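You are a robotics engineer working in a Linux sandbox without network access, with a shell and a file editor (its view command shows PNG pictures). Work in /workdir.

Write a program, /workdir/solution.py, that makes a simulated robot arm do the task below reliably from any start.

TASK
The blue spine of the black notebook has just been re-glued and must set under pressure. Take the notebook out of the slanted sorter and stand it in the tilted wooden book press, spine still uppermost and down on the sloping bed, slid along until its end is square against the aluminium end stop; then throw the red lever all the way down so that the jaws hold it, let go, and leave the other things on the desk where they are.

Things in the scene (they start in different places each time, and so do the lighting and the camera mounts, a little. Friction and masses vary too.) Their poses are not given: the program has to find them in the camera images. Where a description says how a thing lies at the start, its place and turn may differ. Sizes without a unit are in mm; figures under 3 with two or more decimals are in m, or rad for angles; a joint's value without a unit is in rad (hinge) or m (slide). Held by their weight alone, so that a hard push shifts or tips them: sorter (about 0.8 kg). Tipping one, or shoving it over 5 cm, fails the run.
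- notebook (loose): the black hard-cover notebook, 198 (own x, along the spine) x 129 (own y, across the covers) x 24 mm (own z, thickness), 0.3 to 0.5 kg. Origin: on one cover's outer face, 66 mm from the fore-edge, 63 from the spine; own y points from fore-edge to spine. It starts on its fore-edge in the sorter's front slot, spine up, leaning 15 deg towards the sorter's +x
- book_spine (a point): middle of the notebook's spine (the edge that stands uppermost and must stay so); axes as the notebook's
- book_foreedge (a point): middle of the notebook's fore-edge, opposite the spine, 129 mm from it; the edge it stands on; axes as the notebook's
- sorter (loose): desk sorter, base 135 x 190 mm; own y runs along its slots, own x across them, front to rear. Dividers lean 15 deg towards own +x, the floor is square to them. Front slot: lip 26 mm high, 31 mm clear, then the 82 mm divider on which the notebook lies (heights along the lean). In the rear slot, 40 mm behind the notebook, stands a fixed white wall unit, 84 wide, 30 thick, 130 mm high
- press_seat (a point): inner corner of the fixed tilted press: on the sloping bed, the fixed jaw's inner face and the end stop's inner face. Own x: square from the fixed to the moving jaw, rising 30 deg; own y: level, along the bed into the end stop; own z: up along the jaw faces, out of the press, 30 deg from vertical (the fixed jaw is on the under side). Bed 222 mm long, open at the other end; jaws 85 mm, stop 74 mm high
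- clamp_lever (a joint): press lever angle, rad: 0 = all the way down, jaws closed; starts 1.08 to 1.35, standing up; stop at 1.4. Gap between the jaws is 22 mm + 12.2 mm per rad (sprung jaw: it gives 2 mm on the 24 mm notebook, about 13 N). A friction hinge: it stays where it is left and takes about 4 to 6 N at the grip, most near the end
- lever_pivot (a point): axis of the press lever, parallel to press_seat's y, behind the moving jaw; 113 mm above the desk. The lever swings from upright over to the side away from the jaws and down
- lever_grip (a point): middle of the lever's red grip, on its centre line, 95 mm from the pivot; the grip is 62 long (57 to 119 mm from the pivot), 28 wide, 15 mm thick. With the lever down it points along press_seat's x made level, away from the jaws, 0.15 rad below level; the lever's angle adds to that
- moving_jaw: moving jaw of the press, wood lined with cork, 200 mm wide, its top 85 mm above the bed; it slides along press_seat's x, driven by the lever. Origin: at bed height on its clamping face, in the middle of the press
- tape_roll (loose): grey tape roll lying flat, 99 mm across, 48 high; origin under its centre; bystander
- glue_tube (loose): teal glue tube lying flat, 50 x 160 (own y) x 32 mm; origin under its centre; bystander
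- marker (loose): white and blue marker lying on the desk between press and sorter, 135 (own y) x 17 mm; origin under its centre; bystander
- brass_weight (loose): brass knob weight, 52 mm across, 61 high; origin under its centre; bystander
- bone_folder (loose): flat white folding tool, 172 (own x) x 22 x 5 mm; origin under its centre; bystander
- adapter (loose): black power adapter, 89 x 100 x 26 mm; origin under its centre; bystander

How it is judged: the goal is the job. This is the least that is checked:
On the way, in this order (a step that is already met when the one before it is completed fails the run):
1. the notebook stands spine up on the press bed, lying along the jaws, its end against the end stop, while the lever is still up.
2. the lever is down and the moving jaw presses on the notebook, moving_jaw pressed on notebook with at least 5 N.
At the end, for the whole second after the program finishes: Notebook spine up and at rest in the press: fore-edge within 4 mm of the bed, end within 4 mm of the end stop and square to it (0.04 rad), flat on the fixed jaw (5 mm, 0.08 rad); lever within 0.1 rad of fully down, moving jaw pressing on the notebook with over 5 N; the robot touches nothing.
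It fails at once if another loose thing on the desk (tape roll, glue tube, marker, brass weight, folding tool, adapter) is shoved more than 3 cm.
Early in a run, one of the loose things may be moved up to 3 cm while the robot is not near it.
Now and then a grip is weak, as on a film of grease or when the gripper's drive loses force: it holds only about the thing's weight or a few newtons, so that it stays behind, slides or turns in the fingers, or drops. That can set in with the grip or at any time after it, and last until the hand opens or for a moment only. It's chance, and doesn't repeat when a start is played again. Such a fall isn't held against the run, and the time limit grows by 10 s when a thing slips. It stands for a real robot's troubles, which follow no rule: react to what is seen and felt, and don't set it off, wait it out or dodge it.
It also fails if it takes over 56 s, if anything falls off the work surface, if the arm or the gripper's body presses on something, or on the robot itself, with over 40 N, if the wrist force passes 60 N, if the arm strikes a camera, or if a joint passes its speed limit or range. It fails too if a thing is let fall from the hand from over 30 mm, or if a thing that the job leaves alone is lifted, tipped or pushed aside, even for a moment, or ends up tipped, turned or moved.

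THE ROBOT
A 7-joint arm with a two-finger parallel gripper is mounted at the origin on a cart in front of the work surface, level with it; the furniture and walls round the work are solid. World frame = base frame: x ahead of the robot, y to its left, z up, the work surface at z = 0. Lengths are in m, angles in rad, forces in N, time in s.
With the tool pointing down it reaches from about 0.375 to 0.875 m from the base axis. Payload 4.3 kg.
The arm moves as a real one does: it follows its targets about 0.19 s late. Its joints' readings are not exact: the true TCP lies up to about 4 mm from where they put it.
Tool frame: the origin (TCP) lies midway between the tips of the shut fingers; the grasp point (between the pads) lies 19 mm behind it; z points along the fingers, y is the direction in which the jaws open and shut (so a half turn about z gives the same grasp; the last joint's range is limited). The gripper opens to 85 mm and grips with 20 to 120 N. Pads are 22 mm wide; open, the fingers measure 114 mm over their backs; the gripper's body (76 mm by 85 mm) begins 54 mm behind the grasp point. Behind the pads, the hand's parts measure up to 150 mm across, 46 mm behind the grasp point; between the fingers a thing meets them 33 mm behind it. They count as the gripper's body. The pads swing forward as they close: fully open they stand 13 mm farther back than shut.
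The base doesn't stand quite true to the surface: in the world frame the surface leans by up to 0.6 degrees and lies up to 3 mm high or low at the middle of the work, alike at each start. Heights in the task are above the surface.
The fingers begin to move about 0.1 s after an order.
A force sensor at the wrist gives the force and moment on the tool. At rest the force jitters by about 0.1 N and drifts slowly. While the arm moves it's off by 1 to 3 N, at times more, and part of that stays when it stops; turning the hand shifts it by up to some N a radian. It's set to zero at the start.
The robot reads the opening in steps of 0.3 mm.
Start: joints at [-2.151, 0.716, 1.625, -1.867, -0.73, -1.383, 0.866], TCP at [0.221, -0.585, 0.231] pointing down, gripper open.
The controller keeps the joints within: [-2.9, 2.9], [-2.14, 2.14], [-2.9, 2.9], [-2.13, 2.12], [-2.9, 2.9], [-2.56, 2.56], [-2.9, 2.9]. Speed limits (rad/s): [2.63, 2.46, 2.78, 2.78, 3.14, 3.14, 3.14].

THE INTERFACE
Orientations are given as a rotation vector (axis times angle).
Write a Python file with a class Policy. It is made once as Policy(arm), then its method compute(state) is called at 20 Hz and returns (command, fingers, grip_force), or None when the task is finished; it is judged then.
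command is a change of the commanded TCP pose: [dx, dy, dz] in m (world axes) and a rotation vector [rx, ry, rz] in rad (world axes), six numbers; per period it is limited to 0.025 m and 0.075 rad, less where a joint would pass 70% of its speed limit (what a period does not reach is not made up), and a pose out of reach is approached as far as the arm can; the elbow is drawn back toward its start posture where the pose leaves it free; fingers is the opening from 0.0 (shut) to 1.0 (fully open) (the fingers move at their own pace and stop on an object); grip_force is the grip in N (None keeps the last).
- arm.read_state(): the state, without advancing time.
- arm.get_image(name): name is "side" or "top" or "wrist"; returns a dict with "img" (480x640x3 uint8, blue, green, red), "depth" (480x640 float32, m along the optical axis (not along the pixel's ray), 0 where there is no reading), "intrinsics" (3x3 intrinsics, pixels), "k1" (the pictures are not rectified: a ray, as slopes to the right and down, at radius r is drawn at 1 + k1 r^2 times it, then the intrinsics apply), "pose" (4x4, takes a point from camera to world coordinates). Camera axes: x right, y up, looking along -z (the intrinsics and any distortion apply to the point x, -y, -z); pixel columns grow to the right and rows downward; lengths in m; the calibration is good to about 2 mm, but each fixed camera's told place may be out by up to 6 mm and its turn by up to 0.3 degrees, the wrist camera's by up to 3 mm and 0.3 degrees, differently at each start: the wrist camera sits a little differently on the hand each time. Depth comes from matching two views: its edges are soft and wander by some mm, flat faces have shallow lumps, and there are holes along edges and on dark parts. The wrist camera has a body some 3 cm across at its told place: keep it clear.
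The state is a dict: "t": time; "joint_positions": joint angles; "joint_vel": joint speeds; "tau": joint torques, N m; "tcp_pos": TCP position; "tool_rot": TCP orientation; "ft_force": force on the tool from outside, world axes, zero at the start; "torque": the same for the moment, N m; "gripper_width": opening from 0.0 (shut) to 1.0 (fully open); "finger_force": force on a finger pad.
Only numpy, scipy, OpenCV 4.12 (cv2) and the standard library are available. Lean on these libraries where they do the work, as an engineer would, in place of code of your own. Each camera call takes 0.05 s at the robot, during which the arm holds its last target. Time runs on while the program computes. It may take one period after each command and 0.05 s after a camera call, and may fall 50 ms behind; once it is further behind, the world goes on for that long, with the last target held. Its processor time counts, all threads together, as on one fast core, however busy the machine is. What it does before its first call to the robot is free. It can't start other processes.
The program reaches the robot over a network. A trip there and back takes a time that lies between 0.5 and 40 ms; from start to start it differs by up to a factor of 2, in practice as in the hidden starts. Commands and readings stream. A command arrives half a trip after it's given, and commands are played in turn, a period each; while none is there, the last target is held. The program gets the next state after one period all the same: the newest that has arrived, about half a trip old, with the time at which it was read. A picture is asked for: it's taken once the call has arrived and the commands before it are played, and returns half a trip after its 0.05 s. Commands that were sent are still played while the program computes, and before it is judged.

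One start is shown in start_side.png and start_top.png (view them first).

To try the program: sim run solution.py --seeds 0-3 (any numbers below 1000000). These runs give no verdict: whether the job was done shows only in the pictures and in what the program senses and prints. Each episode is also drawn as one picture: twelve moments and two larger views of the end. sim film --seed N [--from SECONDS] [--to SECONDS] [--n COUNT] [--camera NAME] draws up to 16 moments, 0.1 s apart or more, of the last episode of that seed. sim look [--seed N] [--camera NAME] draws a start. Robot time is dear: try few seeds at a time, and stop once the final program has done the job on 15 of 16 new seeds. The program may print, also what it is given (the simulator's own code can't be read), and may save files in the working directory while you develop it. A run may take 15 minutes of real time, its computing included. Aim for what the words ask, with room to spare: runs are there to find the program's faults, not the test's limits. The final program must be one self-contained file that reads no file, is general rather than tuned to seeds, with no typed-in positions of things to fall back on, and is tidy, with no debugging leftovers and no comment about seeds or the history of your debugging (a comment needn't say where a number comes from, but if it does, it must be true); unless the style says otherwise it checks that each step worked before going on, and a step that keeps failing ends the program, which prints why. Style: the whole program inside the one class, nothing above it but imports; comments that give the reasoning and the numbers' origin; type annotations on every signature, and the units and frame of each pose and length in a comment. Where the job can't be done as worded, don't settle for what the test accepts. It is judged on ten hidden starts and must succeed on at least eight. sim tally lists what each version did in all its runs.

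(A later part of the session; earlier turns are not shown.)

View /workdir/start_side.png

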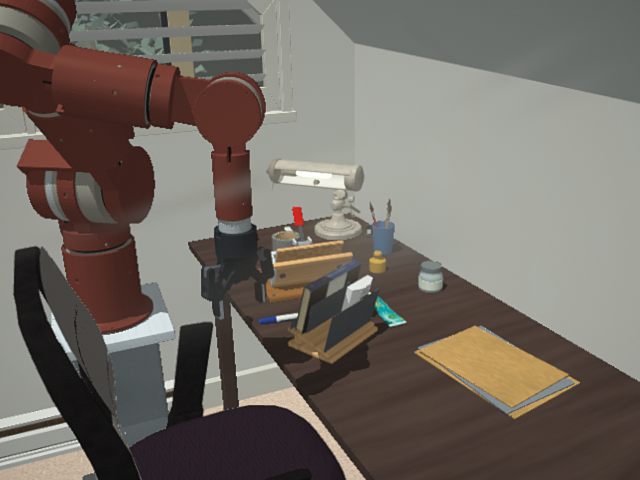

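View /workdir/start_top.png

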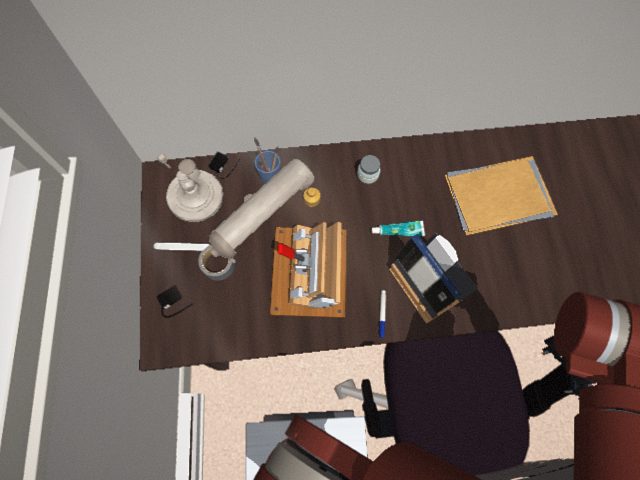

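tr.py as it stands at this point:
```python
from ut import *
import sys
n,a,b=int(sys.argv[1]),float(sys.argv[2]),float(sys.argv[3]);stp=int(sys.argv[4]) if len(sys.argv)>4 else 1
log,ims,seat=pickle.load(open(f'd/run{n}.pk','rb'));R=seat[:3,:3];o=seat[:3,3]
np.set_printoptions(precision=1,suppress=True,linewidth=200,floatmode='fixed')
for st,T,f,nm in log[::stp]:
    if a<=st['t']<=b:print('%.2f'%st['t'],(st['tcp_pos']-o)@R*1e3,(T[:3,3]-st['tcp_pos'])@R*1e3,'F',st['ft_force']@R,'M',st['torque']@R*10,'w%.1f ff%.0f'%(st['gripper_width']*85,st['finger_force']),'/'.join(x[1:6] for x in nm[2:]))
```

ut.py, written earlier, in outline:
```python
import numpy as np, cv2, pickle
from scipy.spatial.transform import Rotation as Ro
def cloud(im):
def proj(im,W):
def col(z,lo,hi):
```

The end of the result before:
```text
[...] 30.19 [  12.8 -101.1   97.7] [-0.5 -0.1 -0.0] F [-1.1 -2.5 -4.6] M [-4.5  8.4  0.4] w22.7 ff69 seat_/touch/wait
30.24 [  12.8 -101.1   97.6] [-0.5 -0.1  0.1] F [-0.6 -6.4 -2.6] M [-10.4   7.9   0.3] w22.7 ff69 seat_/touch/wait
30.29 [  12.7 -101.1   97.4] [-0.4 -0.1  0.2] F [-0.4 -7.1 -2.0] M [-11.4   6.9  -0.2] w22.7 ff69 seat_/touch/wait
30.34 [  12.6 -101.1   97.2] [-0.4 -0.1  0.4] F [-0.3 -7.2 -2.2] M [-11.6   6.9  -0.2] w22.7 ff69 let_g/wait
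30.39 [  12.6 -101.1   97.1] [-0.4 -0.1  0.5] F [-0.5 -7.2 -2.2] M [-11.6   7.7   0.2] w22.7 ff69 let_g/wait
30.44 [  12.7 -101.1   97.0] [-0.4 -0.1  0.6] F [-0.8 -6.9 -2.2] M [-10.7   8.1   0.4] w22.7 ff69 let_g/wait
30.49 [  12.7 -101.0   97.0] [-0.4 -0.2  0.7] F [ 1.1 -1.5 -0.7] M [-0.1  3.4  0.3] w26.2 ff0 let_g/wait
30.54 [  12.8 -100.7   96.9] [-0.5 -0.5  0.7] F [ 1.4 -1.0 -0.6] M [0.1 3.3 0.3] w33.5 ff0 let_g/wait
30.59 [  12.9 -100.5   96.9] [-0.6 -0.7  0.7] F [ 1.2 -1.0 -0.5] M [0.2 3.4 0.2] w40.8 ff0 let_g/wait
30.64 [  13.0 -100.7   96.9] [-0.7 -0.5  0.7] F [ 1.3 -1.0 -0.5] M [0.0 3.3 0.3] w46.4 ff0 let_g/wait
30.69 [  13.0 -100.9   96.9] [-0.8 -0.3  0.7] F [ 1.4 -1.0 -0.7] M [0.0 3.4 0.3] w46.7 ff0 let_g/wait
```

```bash
cd /workdir; python3 tr.py 1 8.3 11 2; echo;  python3 tr.py 1 14.8 18 2; echo; python3 tr.py 1 33 45 4; python3 -c "
from ut import *
log,ims,seat=pickle.load(open('d/run1.pk','rb'))
print([(i[0],round(i[2]['t'],1)) for i in ims])
w=[i[1]['img'] for i in ims if i[0]=='wrist'];w+= [w[0]*0]*3
cv2.imwrite('m.png',np.vstack([np.hstack(w[i:i+3]) for i in (0,3,6)]))
q=np.array([l[0]['joint_positions'] for l in log]);print(q.min(0),q.max(0))"; sim film --seed 1 --from 33 --to 44 --n 12 --camera side
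```

View /workdir/m.png

```text
8.31 [-215.7   72.4  304.0] [ -5.9   3.4 -22.5] F [ 2.4 -0.6 -0.8] M [-0.7  1.5  0.7] w46.7 ff0 grasp/move/follo
8.41 [-217.3   71.3  300.4] [ -8.1   6.0 -31.9] F [ 2.0 -1.2  0.0] M [-0.6  1.8  0.8] w46.7 ff0 grasp/move/follo
8.51 [-218.0   72.0  289.5] [-10.4   6.6 -31.5] F [ 2.2 -1.0 -0.6] M [-0.6  1.4  0.7] w46.7 ff0 grasp/move/follo
8.61 [-221.0   74.4  274.7] [ -9.0   4.9 -22.2] F [ 2.5 -0.8 -1.9] M [-0.6  1.4  0.8] w46.7 ff0 grasp/move/follo
8.71 [-224.5   76.6  261.2] [-5.9  2.8 -9.7] F [ 1.7 -0.7 -1.7] M [-0.7  1.4  0.7] w46.7 ff0 grasp/move/follo
8.81 [-227.3   78.3  253.1] [-3.1  1.1 -1.6] F [ 1.8 -0.9 -1.6] M [-0.7  1.5  0.8] w46.7 ff0 grasp/wait
8.91 [-229.1   78.9  250.9] [-1.3  0.5  0.6] F [ 1.9 -0.3 -1.2] M [-0.6  1.6  0.8] w46.7 ff0 grasp/wait
9.01 [-229.9   78.6  250.4] [-0.5  0.8  1.1] F [ 1.9 -0.6 -1.3] M [-0.6  1.5  0.7] w46.7 ff0 grasp/wait
9.11 [-230.6   78.9  250.7] [0.2 0.6 0.8] F [ 1.8 -0.7 -0.9] M [-0.7  1.5  0.7] w46.7 ff0 grasp/wait
9.21 [-231.4   79.6  251.6] [ 1.0 -0.1 -0.1] F [ 2.1 -0.7 -0.8] M [-0.6  1.4  0.7] w36.2 ff0 grasp/wait
9.31 [-232.1   80.2  252.5] [ 1.7 -0.7 -1.0] F [ 2.5 -0.7 -1.8] M [-1.2  0.3  0.6] w22.7 ff68 grasp/wait
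9.41 [-232.1   80.7  252.6] [ 1.7 -1.3 -1.1] F [ 0.6 -2.8 -0.0] M [-4.6  6.1  2.5] w22.7 ff69 grasp/wait
9.51 [-231.7   80.7  252.3] [ 1.3 -1.3 -0.6] F [-0.1 -0.7  1.1] M [-1.1  8.4  1.3] w22.5 ff69 lift/move/follo
9.61 [-231.0   80.5  251.8] [ 1.6 -1.5  3.0] F [0.2 0.0 2.5] M [0.2 9.2 0.9] w23.0 ff33 lift/move/follo
9.71 [-230.2   79.9  251.3] [ 3.4 -2.0 12.2] F [-0.3 -1.0  1.4] M [-1.6  9.5  1.4] w23.3 ff30 lift/move/follo
9.81 [-228.5   79.3  251.4] [ 5.6 -3.0 25.7] F [ 0.0 -0.6 -3.2] M [-1.4  4.7  1.3] w23.3 ff29 lift/move/follo
9.91 [-226.6   78.8  255.8] [ 8.1 -4.4 36.8] F [ 0.2 -1.5 -4.1] M [-2.9  4.6  2.0] w23.3 ff25 lift/move/follo
10.01 [-224.6   79.5  268.0] [10.1 -6.8 38.2] F [ 1.1 -0.7 -3.0] M [-0.8  2.3  1.3] w23.3 ff17 lift/move/follo
10.11 [-220.9   76.1  285.0] [ 9.0 -4.4 30.0] F [ 2.2 -0.8 -0.5] M [-0.5  1.6  0.7] w19.8 ff0 lift/move/follo
10.21 [-216.3   72.2  301.1] [ 5.3 -0.9 17.0] F [ 2.1 -1.1  0.1] M [-0.6  1.5  0.6] w3.8 ff0 lift/move/follo
10.31 [-212.8   70.3  312.0] [1.8 0.9 6.3] F [ 1.9 -1.5 -0.2] M [-0.6  1.5  0.7] w0.0 ff0 lift/wait
10.41 [-211.2   70.0  316.7] [0.2 1.2 1.5] F [ 2.0 -0.9 -0.5] M [-0.7  1.5  0.7] w0.0 ff0 lift/wait
10.51 [-210.4   70.1  317.3] [-0.6  1.2  0.9] F [ 2.0 -1.1 -0.9] M [-0.6  1.6  0.8] w0.0 ff0 lift/wait
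10.61 [-209.9   70.2  317.1] [-1.1  1.1  1.2] F [ 2.1 -1.0 -1.2] M [-0.6  1.5  0.8] w0.0 ff0 let_g/wait
10.71 [-209.7   70.0  317.0] [-1.3  1.3  1.2] F [ 2.1 -1.0 -1.1] M [-0.6  1.4  0.7] w3.5 ff0 let_g/wait
10.81 [-210.0   70.2  317.4] [-1.0  1.0  0.8] F [ 2.1 -0.8 -1.0] M [-0.7  1.5  0.8] w18.1 ff0 let_g/wait
10.91 [-210.4   71.0  317.7] [-0.6  0.3  0.5] F [ 2.1 -1.1 -0.9] M [-0.6  1.5  0.8] w33.2 ff0 let_g/wait

14.88 [-225.4   76.3  261.1] [-4.5  1.7 -9.6] F [ 2.0 -0.9 -1.0] M [-0.7  1.7  0.8] w46.7 ff0 grasp/move/follo
14.98 [-228.2   78.1  253.7] [-1.8 -0.1 -2.3] F [ 1.6 -0.7 -1.1] M [-0.7  1.9  0.7] w46.7 ff0 grasp/wait
15.08 [-229.3   78.3  251.6] [-0.6 -0.3 -0.1] F [ 1.6 -0.6 -0.9] M [-0.6  1.8  0.7] w46.7 ff0 grasp/wait
15.18 [-229.6   77.5  251.5] [-0.3  0.5 -0.0] F [ 1.6 -0.7 -1.0] M [-0.7  1.8  0.9] w46.7 ff0 grasp/wait
15.28 [-229.7   77.2  251.5] [-0.2  0.8  0.0] F [ 1.7 -0.8 -1.0] M [-0.8  1.7  0.8] w46.7 ff0 grasp/wait
15.38 [-229.7   77.5  251.0] [-0.2  0.5  0.4] F [ 1.6 -1.0 -0.9] M [-0.7  1.7  0.8] w36.2 ff0 grasp/wait
15.48 [-229.9   77.8  250.8] [-0.1  0.2  0.7] F [ 1.1 -3.0  2.2] M [-4.2  4.4  1.6] w22.7 ff68 grasp/wait
15.58 [-230.0   77.9  250.6] [0.1 0.1 0.8] F [ 1.8 -0.9  1.2] M [-8.9  0.3  3.0] w22.7 ff69 grasp/wait
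15.68 [-230.1   78.0  250.8] [0.2 0.0 0.8] F [-0.1 -6.6  0.1] M [-7.7  5.1  0.2] w22.7 ff94 lift/move/follo
15.78 [-230.2   78.1  251.0] [ 1.1 -0.6  3.7] F [-0.1  3.4  0.9] M [ 2.2 -5.4 -4.2] w22.7 ff107 lift/move/follo
15.88 [-230.2   78.0  251.3] [ 3.2 -1.7 12.3] F [  7.0  -6.5 -13.4] M [-21.4 -15.6  -1.2] w22.7 ff93 lift/move/follo
15.98 [-230.2   78.1  252.1] [ 6.6 -3.8 25.2] F [  7.8 -11.1  -3.0] M [-25.2  -6.3   3.9] w22.7 ff99 lift/move/follo
16.08 [-229.3   80.5  256.8] [ 9.5 -8.3 36.2] F [-10.7   4.5  -3.3] M [ 4.2 16.0 -2.9] w22.7 ff107 lift/move/follo
16.18 [-226.5   80.0  268.9] [10.1 -9.7 37.8] F [ 0.6  0.5 -5.8] M [-1.7  3.7  1.6] w22.7 ff81 lift/move/follo
16.28 [-222.7   74.6  286.0] [ 8.5 -5.6 29.6] F [ 1.1 -0.3 -5.5] M [-1.1  0.9 -0.1] w22.7 ff80 lift/move/follo
16.38 [-218.6   70.2  301.8] [ 5.2 -1.6 16.9] F [ 0.0 -1.2 -3.8] M [-2.3  3.9  1.6] w22.7 ff78 lift/move/follo
16.48 [-215.4   68.1  312.4] [2.0 0.4 6.5] F [-0.1 -0.5 -4.0] M [-2.1  3.9  1.6] w22.7 ff78 lift/wait
16.58 [-213.9   67.6  317.0] [0.4 0.9 1.8] F [ 0.0 -0.8 -4.1] M [-2.2  3.9  1.7] w22.7 ff78 lift/wait
16.68 [-213.3   68.1  317.7] [-0.1  0.4  1.1] F [ 0.1 -0.8 -4.4] M [-2.1  3.9  1.6] w22.7 ff78 lift/wait
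16.85 [-212.9   68.8  317.7] [-0.7 -0.2  0.2] F [ 0.0 -0.5 -4.7] M [-2.1  3.8  1.6] w22.7 ff78 lift/move/follo
16.95 [-212.9   68.6  318.1] [-1.9  0.8 -5.0] F [-0.1 -0.5 -4.4] M [-2.1  4.0  1.7] w22.7 ff78 lift/move/follo
17.05 [-212.9   68.4  318.2] [ -4.4   2.3 -15.1] F [-0.1 -0.6 -4.4] M [-2.2  3.9  1.7] w22.7 ff78 lift/move/follo
17.15 [-212.9   67.8  317.6] [ -7.7   4.8 -27.9] F [ 0.1 -0.3 -3.7] M [-1.2  4.2  1.5] w22.7 ff78 lift/move/follo
17.25 [-212.6   64.4  310.5] [-11.5  10.2 -35.0] F [ 0.1 -1.5 -3.9] M [-3.0  3.7  1.8] w22.7 ff78 lift/move/follo
17.35 [-214.9   66.5  296.7] [-12.0   9.8 -33.1] F [-0.4 -1.3 -4.8] M [-2.7  3.5  1.6] w22.7 ff78 lift/move/follo
17.45 [-220.0   72.2  281.0] [ -8.8   5.2 -24.9] F [ 0.3 -0.6 -4.5] M [-1.9  4.0  1.6] w22.7 ff78 lift/move/follo
17.55 [-224.4   76.1  267.4] [ -5.0   1.6 -13.9] F [-0.3 -0.8 -6.0] M [-2.0  4.0  1.6] w22.7 ff78 lift/move/follo
17.65 [-227.2   77.7  258.5] [-2.3  0.1 -5.1] F [-0.6 -0.2 -5.3] M [-2.0  4.1  1.6] w22.7 ff78 lift/wait
17.75 [-228.3   77.7  254.5] [-1.1  0.0 -1.1] F [ 0.1 -0.8 -5.0] M [-2.2  3.9  1.7] w22.7 ff78 lift/wait
17.85 [-228.7   77.2  253.8] [-0.8  0.5 -0.4] F [ 0.2 -1.1 -4.6] M [-2.2  3.9  1.7] w22.7 ff78 let_g/wait
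17.95 [-229.0   76.9  253.7] [-0.5  0.9 -0.3] F [ 0.2 -0.9 -4.6] M [-2.2  3.9  1.7] w22.7 ff78 let_g/wait

33.11 [ 46.1 -81.4 206.9] [ 2.6 -0.2 -1.7] F [ 1.4 -0.6 -0.6] M [0.1 2.0 0.3] w54.0 ff0 arriv/move/follo
33.31 [ 47.3 -81.3 205.5] [ 8.4 -1.5 -5.7] F [ 0.9 -1.2  0.1] M [0.0 2.1 0.3] w22.7 ff0 arriv/move/follo
33.51 [ 52.2 -79.4 199.5] [14.2 -5.3 -8.1] F [ 1.0 -0.6 -0.2] M [0.1 2.3 0.2] w0.0 ff0 arriv/move/follo
33.71 [ 62.2 -82.3 192.4] [ 15.7  -4.6 -10.9] F [ 1.6 -1.7 -1.1] M [0.2 2.4 0.2] w0.0 ff0 arriv/move/follo
33.91 [ 73.0 -88.1 186.1] [ 16.5  -1.3 -15.5] F [-0.1 -0.2  0.2] M [ 0.2  2.8 -0.1] w0.0 ff0 arriv/move/follo
34.11 [ 84.7 -89.8 174.9] [ 16.2  -2.5 -16.6] F [-0.5  0.2 -0.7] M [ 0.6  3.0 -0.2] w0.0 ff0 arriv/move/follo
34.31 [ 96.2 -92.7 163.1] [ 16.0  -3.1 -19.6] F [-0.9  0.7 -0.1] M [ 0.9  3.2 -0.5] w0.0 ff0 arriv/move/follo
34.51 [107.4 -95.9 148.9] [ 11.6  -3.0 -18.3] F [-0.4 -0.2 -0.6] M [ 1.1  3.2 -0.7] w0.0 ff0 arriv/move/follo
34.71 [115.2 -97.6 135.1] [  6.7  -3.4 -13.2] F [-1.4  1.5 -0.5] M [ 1.5  3.0 -0.8] w0.0 ff0 arriv/move/follo
34.91 [ 119.6 -101.0  125.7] [ 3.2 -1.6 -9.9] F [-0.9  0.8 -0.2] M [ 1.5  3.0 -0.9] w0.0 ff0 arriv/move/follo
35.11 [ 121.8 -102.6  117.9] [ 1.2 -1.0 -5.7] F [-0.6  1.1 -0.3] M [ 1.5  3.0 -1.0] w0.0 ff0 arriv/move/follo
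35.31 [ 123.4 -103.9  113.4] [-0.4 -0.1 -2.8] F [-0.8  1.0 -0.5] M [ 1.6  2.9 -0.9] w0.0 ff0 arriv/move/follo
35.51 [ 124.0 -104.4  111.5] [-1.0  0.4 -1.2] F [-0.8  1.2 -0.2] M [ 1.4  3.0 -0.9] w0.0 ff0 arriv/move/follo
35.71 [ 124.0 -104.4  110.2] [-1.1  0.4  0.1] F [-0.8  1.3 -0.2] M [ 1.5  3.0 -0.9] w0.0 ff0 arriv/wait
35.91 [ 123.6 -104.4  110.1] [-0.7  0.4  0.3] F [-0.6  1.3 -0.3] M [ 1.5  3.0 -1.0] w0.0 ff0 arriv/wait
36.11 [ 123.5 -104.4  110.0] [-0.2  0.4  0.0] F [-0.7  1.3 -0.3] M [ 1.6  3.1 -1.0] w0.0 ff0 follo
36.31 [ 123.6 -104.4  109.8] [ 2.7  0.4 -2.2] F [-0.7  1.2 -0.3] M [ 1.6  3.0 -0.9] w0.0 ff0 follo
36.51 [ 125.5 -104.4  107.4] [ 6.5  0.4 -4.9] F [-1.0  1.3 -0.3] M [ 1.5  3.1 -0.9] w0.0 ff0 follo
36.71 [ 130.3 -104.3  102.8] [ 8.8  0.3 -8.5] F [-0.9  1.0 -0.0] M [ 1.5  3.1 -0.9] w0.0 ff0 follo
36.91 [ 137.8 -104.5   96.1] [  8.5   0.5 -13.0] F [-0.9  1.4  0.1] M [ 1.5  3.0 -0.9] w0.0 ff0 follo
37.11 [ 144.6 -104.4   85.7] [  7.4   0.4 -16.6] F [-5.0  1.3  1.0] M [ 1.2 11.4 -3.0] w-0.0 ff2 follo
37.31 [ 150.9 -104.5   72.9] [  4.1   0.5 -18.1] F [-4.5  1.4  1.7] M [ 1.5 10.6 -2.8] w-0.0 ff2 follo
37.51 [ 154.8 -104.5   58.5] [  1.0   0.5 -15.8] F [-3.9  0.2  3.2] M [-0.6  9.8 -2.3] w-0.0 ff2 follo
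37.71 [ 156.2 -104.5   45.2] [ -1.4   0.5 -13.6] F [-3.4  1.4  3.1] M [ 0.4  9.2 -2.1] w-0.0 ff2 follo
37.91 [ 155.4 -104.4   33.9] [ -2.7   0.4 -11.6] F [-2.7  0.9  3.8] M [-0.2  8.3 -1.9] w-0.0 ff2 follo
38.11 [ 153.7 -104.4   24.2] [-3.2  0.4 -8.4] F [-2.4  1.5  3.6] M [-0.2  7.0 -1.6] w-0.0 ff2 follo
38.31 [ 151.6 -104.3   16.9] [-2.4  0.3 -4.6] F [-2.5  0.7  3.9] M [-0.9  6.4 -1.4] w-0.0 ff2 follo
38.51 [ 150.2 -104.3   12.8] [-1.4  0.3 -1.3] F [-2.1  0.9  4.3] M [-0.6  6.2 -1.5] w-0.0 ff2 wait
38.71 [ 149.6 -104.3   11.5] [-0.8  0.3  0.0] F [-1.9  1.2  4.5] M [-0.4  6.4 -1.5] w0.0 ff2 wait
38.91 [ 149.6 -104.4   11.4] [-1.3  0.4 -0.6] F [-1.4  1.5  4.5] M [ 0.3  5.6 -1.4] w0.0 ff2 touch
39.11 [ 149.3 -104.4   10.9] [-1.7  0.4 -0.9] F [-1.1  1.5  4.7] M [ 0.1  5.3 -1.3] w0.0 ff2 touch
39.31 [ 148.5 -104.3    9.7] [-1.7  0.3 -0.7] F [1.4 1.1 3.6] M [-0.6  0.3 -0.0] w0.0 ff2 touch
39.51 [ 147.8 -104.4    8.7] [-1.8  0.4 -0.7] F [3.4 1.4 2.8] M [ 0.7 -4.1  1.0] w-0.0 ff2 touch
39.71 [ 147.1 -104.4    7.8] [-1.8  0.4 -0.7] F [6.2 1.7 1.4] M [ 1.8 -9.6  2.2] w-0.0 ff3 touch
39.91 [ 146.5 -104.4    6.9] [-1.9  0.4 -0.7] F [7.1 1.8 0.9] M [  2.2 -11.8   2.8] w-0.0 ff3 touch
40.11 [ 145.7 -104.4    5.9] [-1.9  0.4 -0.7] F [7.6 2.1 0.9] M [  2.3 -12.3   2.9] w-0.0 ff3 touch
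40.31 [ 145.1 -104.4    5.0] [-2.0  0.4 -0.7] F [9.4 1.8 1.4] M [  1.8 -15.5   3.8] w-0.0 ff4 touch
40.51 [ 144.8 -104.5    4.4] [1.7 0.5 4.2] F [18.8  5.5 22.5] M [ -1.3 -28.8   7.4] w-0.0 ff15 touch/wait
40.71 [ 144.8 -105.0    5.8] [1.8 1.0 3.7] F [-0.5  1.1 -0.4] M [ 1.5  2.7 -0.9] w-0.0 ff0 move/follo
40.91 [ 147.2 -103.5    6.6] [ 0.9 -0.5 17.8] F [-0.3  0.8 -0.4] M [ 1.5  2.9 -0.9] w0.0 ff0 move/follo
41.11 [148.9 -99.1  16.2] [-4.2 -4.9 41.9] F [-0.5  1.4 -1.0] M [ 1.9  3.0 -0.9] w0.0 ff0 move/follo
41.31 [ 146.8 -102.4   48.3] [-14.6  -1.6  44.7] F [-0.7 -0.0 -0.4] M [ 1.4  2.8 -0.8] w0.0 ff0 move/follo
41.51 [ 135.8 -103.2   84.7] [-12.3  -0.8  24.7] F [-1.0  0.8  0.3] M [ 1.4  2.9 -0.9] w0.0 ff0 move/follo
41.71 [ 124.4 -104.2  106.9] [-1.6  0.2  3.5] F [-0.8  1.2 -0.1] M [ 1.5  3.3 -1.0] w0.0 ff0 arriv/move/follo
41.91 [ 123.3 -103.6  109.8] [-1.2 -0.1  1.6] F [-0.6  1.3 -0.1] M [ 1.5  3.0 -0.9] w18.1 ff0 arriv/move/follo
42.11 [ 125.2 -103.7  109.9] [-5.6  0.7  4.6] F [-0.5  1.3 -0.2] M [ 1.5  2.9 -0.9] w47.8 ff0 arriv/move/follo
42.31 [ 121.8 -103.4  112.9] [-7.0  1.8  7.5] F [-0.6  0.2  0.3] M [ 1.4  3.0 -0.9] w76.4 ff0 arriv/move/follo
42.51 [ 117.3 -102.0  118.2] [-9.4  2.4 10.9] F [-0.7  0.3 -0.2] M [ 1.3  2.9 -0.7] w84.9 ff0 arriv/move/follo
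42.71 [ 111.0 -100.0  126.2] [-11.9   3.0  14.0] F [-0.2  0.6  0.1] M [ 1.1  3.0 -0.6] w84.9 ff0 arriv/move/follo
42.91 [102.7 -97.6 136.5] [-13.6   3.5  16.1] F [-0.8 -0.0 -0.5] M [ 0.8  3.0 -0.4] w84.9 ff0 arriv/move/follo
43.11 [ 93.1 -94.7 148.6] [-14.3   3.8  17.0] F [ 0.0  0.5 -0.8] M [ 0.6  3.0 -0.4] w84.9 ff0 arriv/move/follo
43.31 [ 82.8 -91.9 161.5] [-14.0   3.8  16.6] F [ 0.3 -0.5 -0.8] M [ 0.4  2.9 -0.1] w84.9 ff0 arriv/move/follo
43.51 [ 72.7 -89.1 174.2] [-12.7   3.6  15.0] F [ 1.0 -0.3 -0.1] M [ 0.2  2.7 -0.0] w84.9 ff0 arriv/move/follo
43.71 [ 63.6 -86.5 185.6] [-10.5   3.1  12.2] F [ 0.8 -0.6  0.1] M [0.1 2.5 0.2] w84.9 ff0 arriv/move/follo
43.91 [ 56.1 -84.4 195.0] [-7.8  2.4  8.8] F [ 0.7 -0.7 -0.0] M [0.1 2.3 0.3] w84.9 ff0 arriv/move/follo
44.11 [ 50.6 -83.4 202.3] [-4.8  2.2  4.6] F [ 1.3 -0.9 -0.2] M [0.0 2.1 0.3] w84.9 ff0 arriv/move/follo
44.31 [ 47.3 -83.4 207.1] [-2.2  2.3  0.8] F [ 1.4 -1.0 -1.0] M [0.1 2.0 0.2] w84.9 ff0 arriv/move/follo
44.51 [ 45.6 -83.3 209.0] [-0.6  2.3 -1.1] F [ 1.6 -1.2 -0.5] M [-0.0  1.9  0.3] w84.9 ff0 arriv/wait
44.71 [ 45.5 -81.7 207.8] [-0.5  0.7  0.2] F [ 1.1 -0.9 -1.1] M [0.2 1.9 0.3] w84.9 ff0 arriv/wait
44.91 [ 45.5 -81.5 207.5] [-0.5  0.5  0.4] F [ 1.3 -1.0 -0.7] M [-0.0  1.9  0.2] w84.9 ff0 
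[('top', 0.0), ('wrist', 4.2), ('wrist', 6.6), ('wrist', 12.7), ('wrist', 16.7), ('wrist', 20.4), ('wrist', 24.4), ('wrist', 27.6), ('wrist', 32.7), ('wrist', 44.9)]
[-2.1691  0.4707  0.9705 -2.1139 -0.7673 -1.8117 -0.6539] [-0.7826  1.0469  1.9499 -1.3709  0.1223 -0.4771  1.9484]
picture: /workdir/pics/part_1_1.png
```

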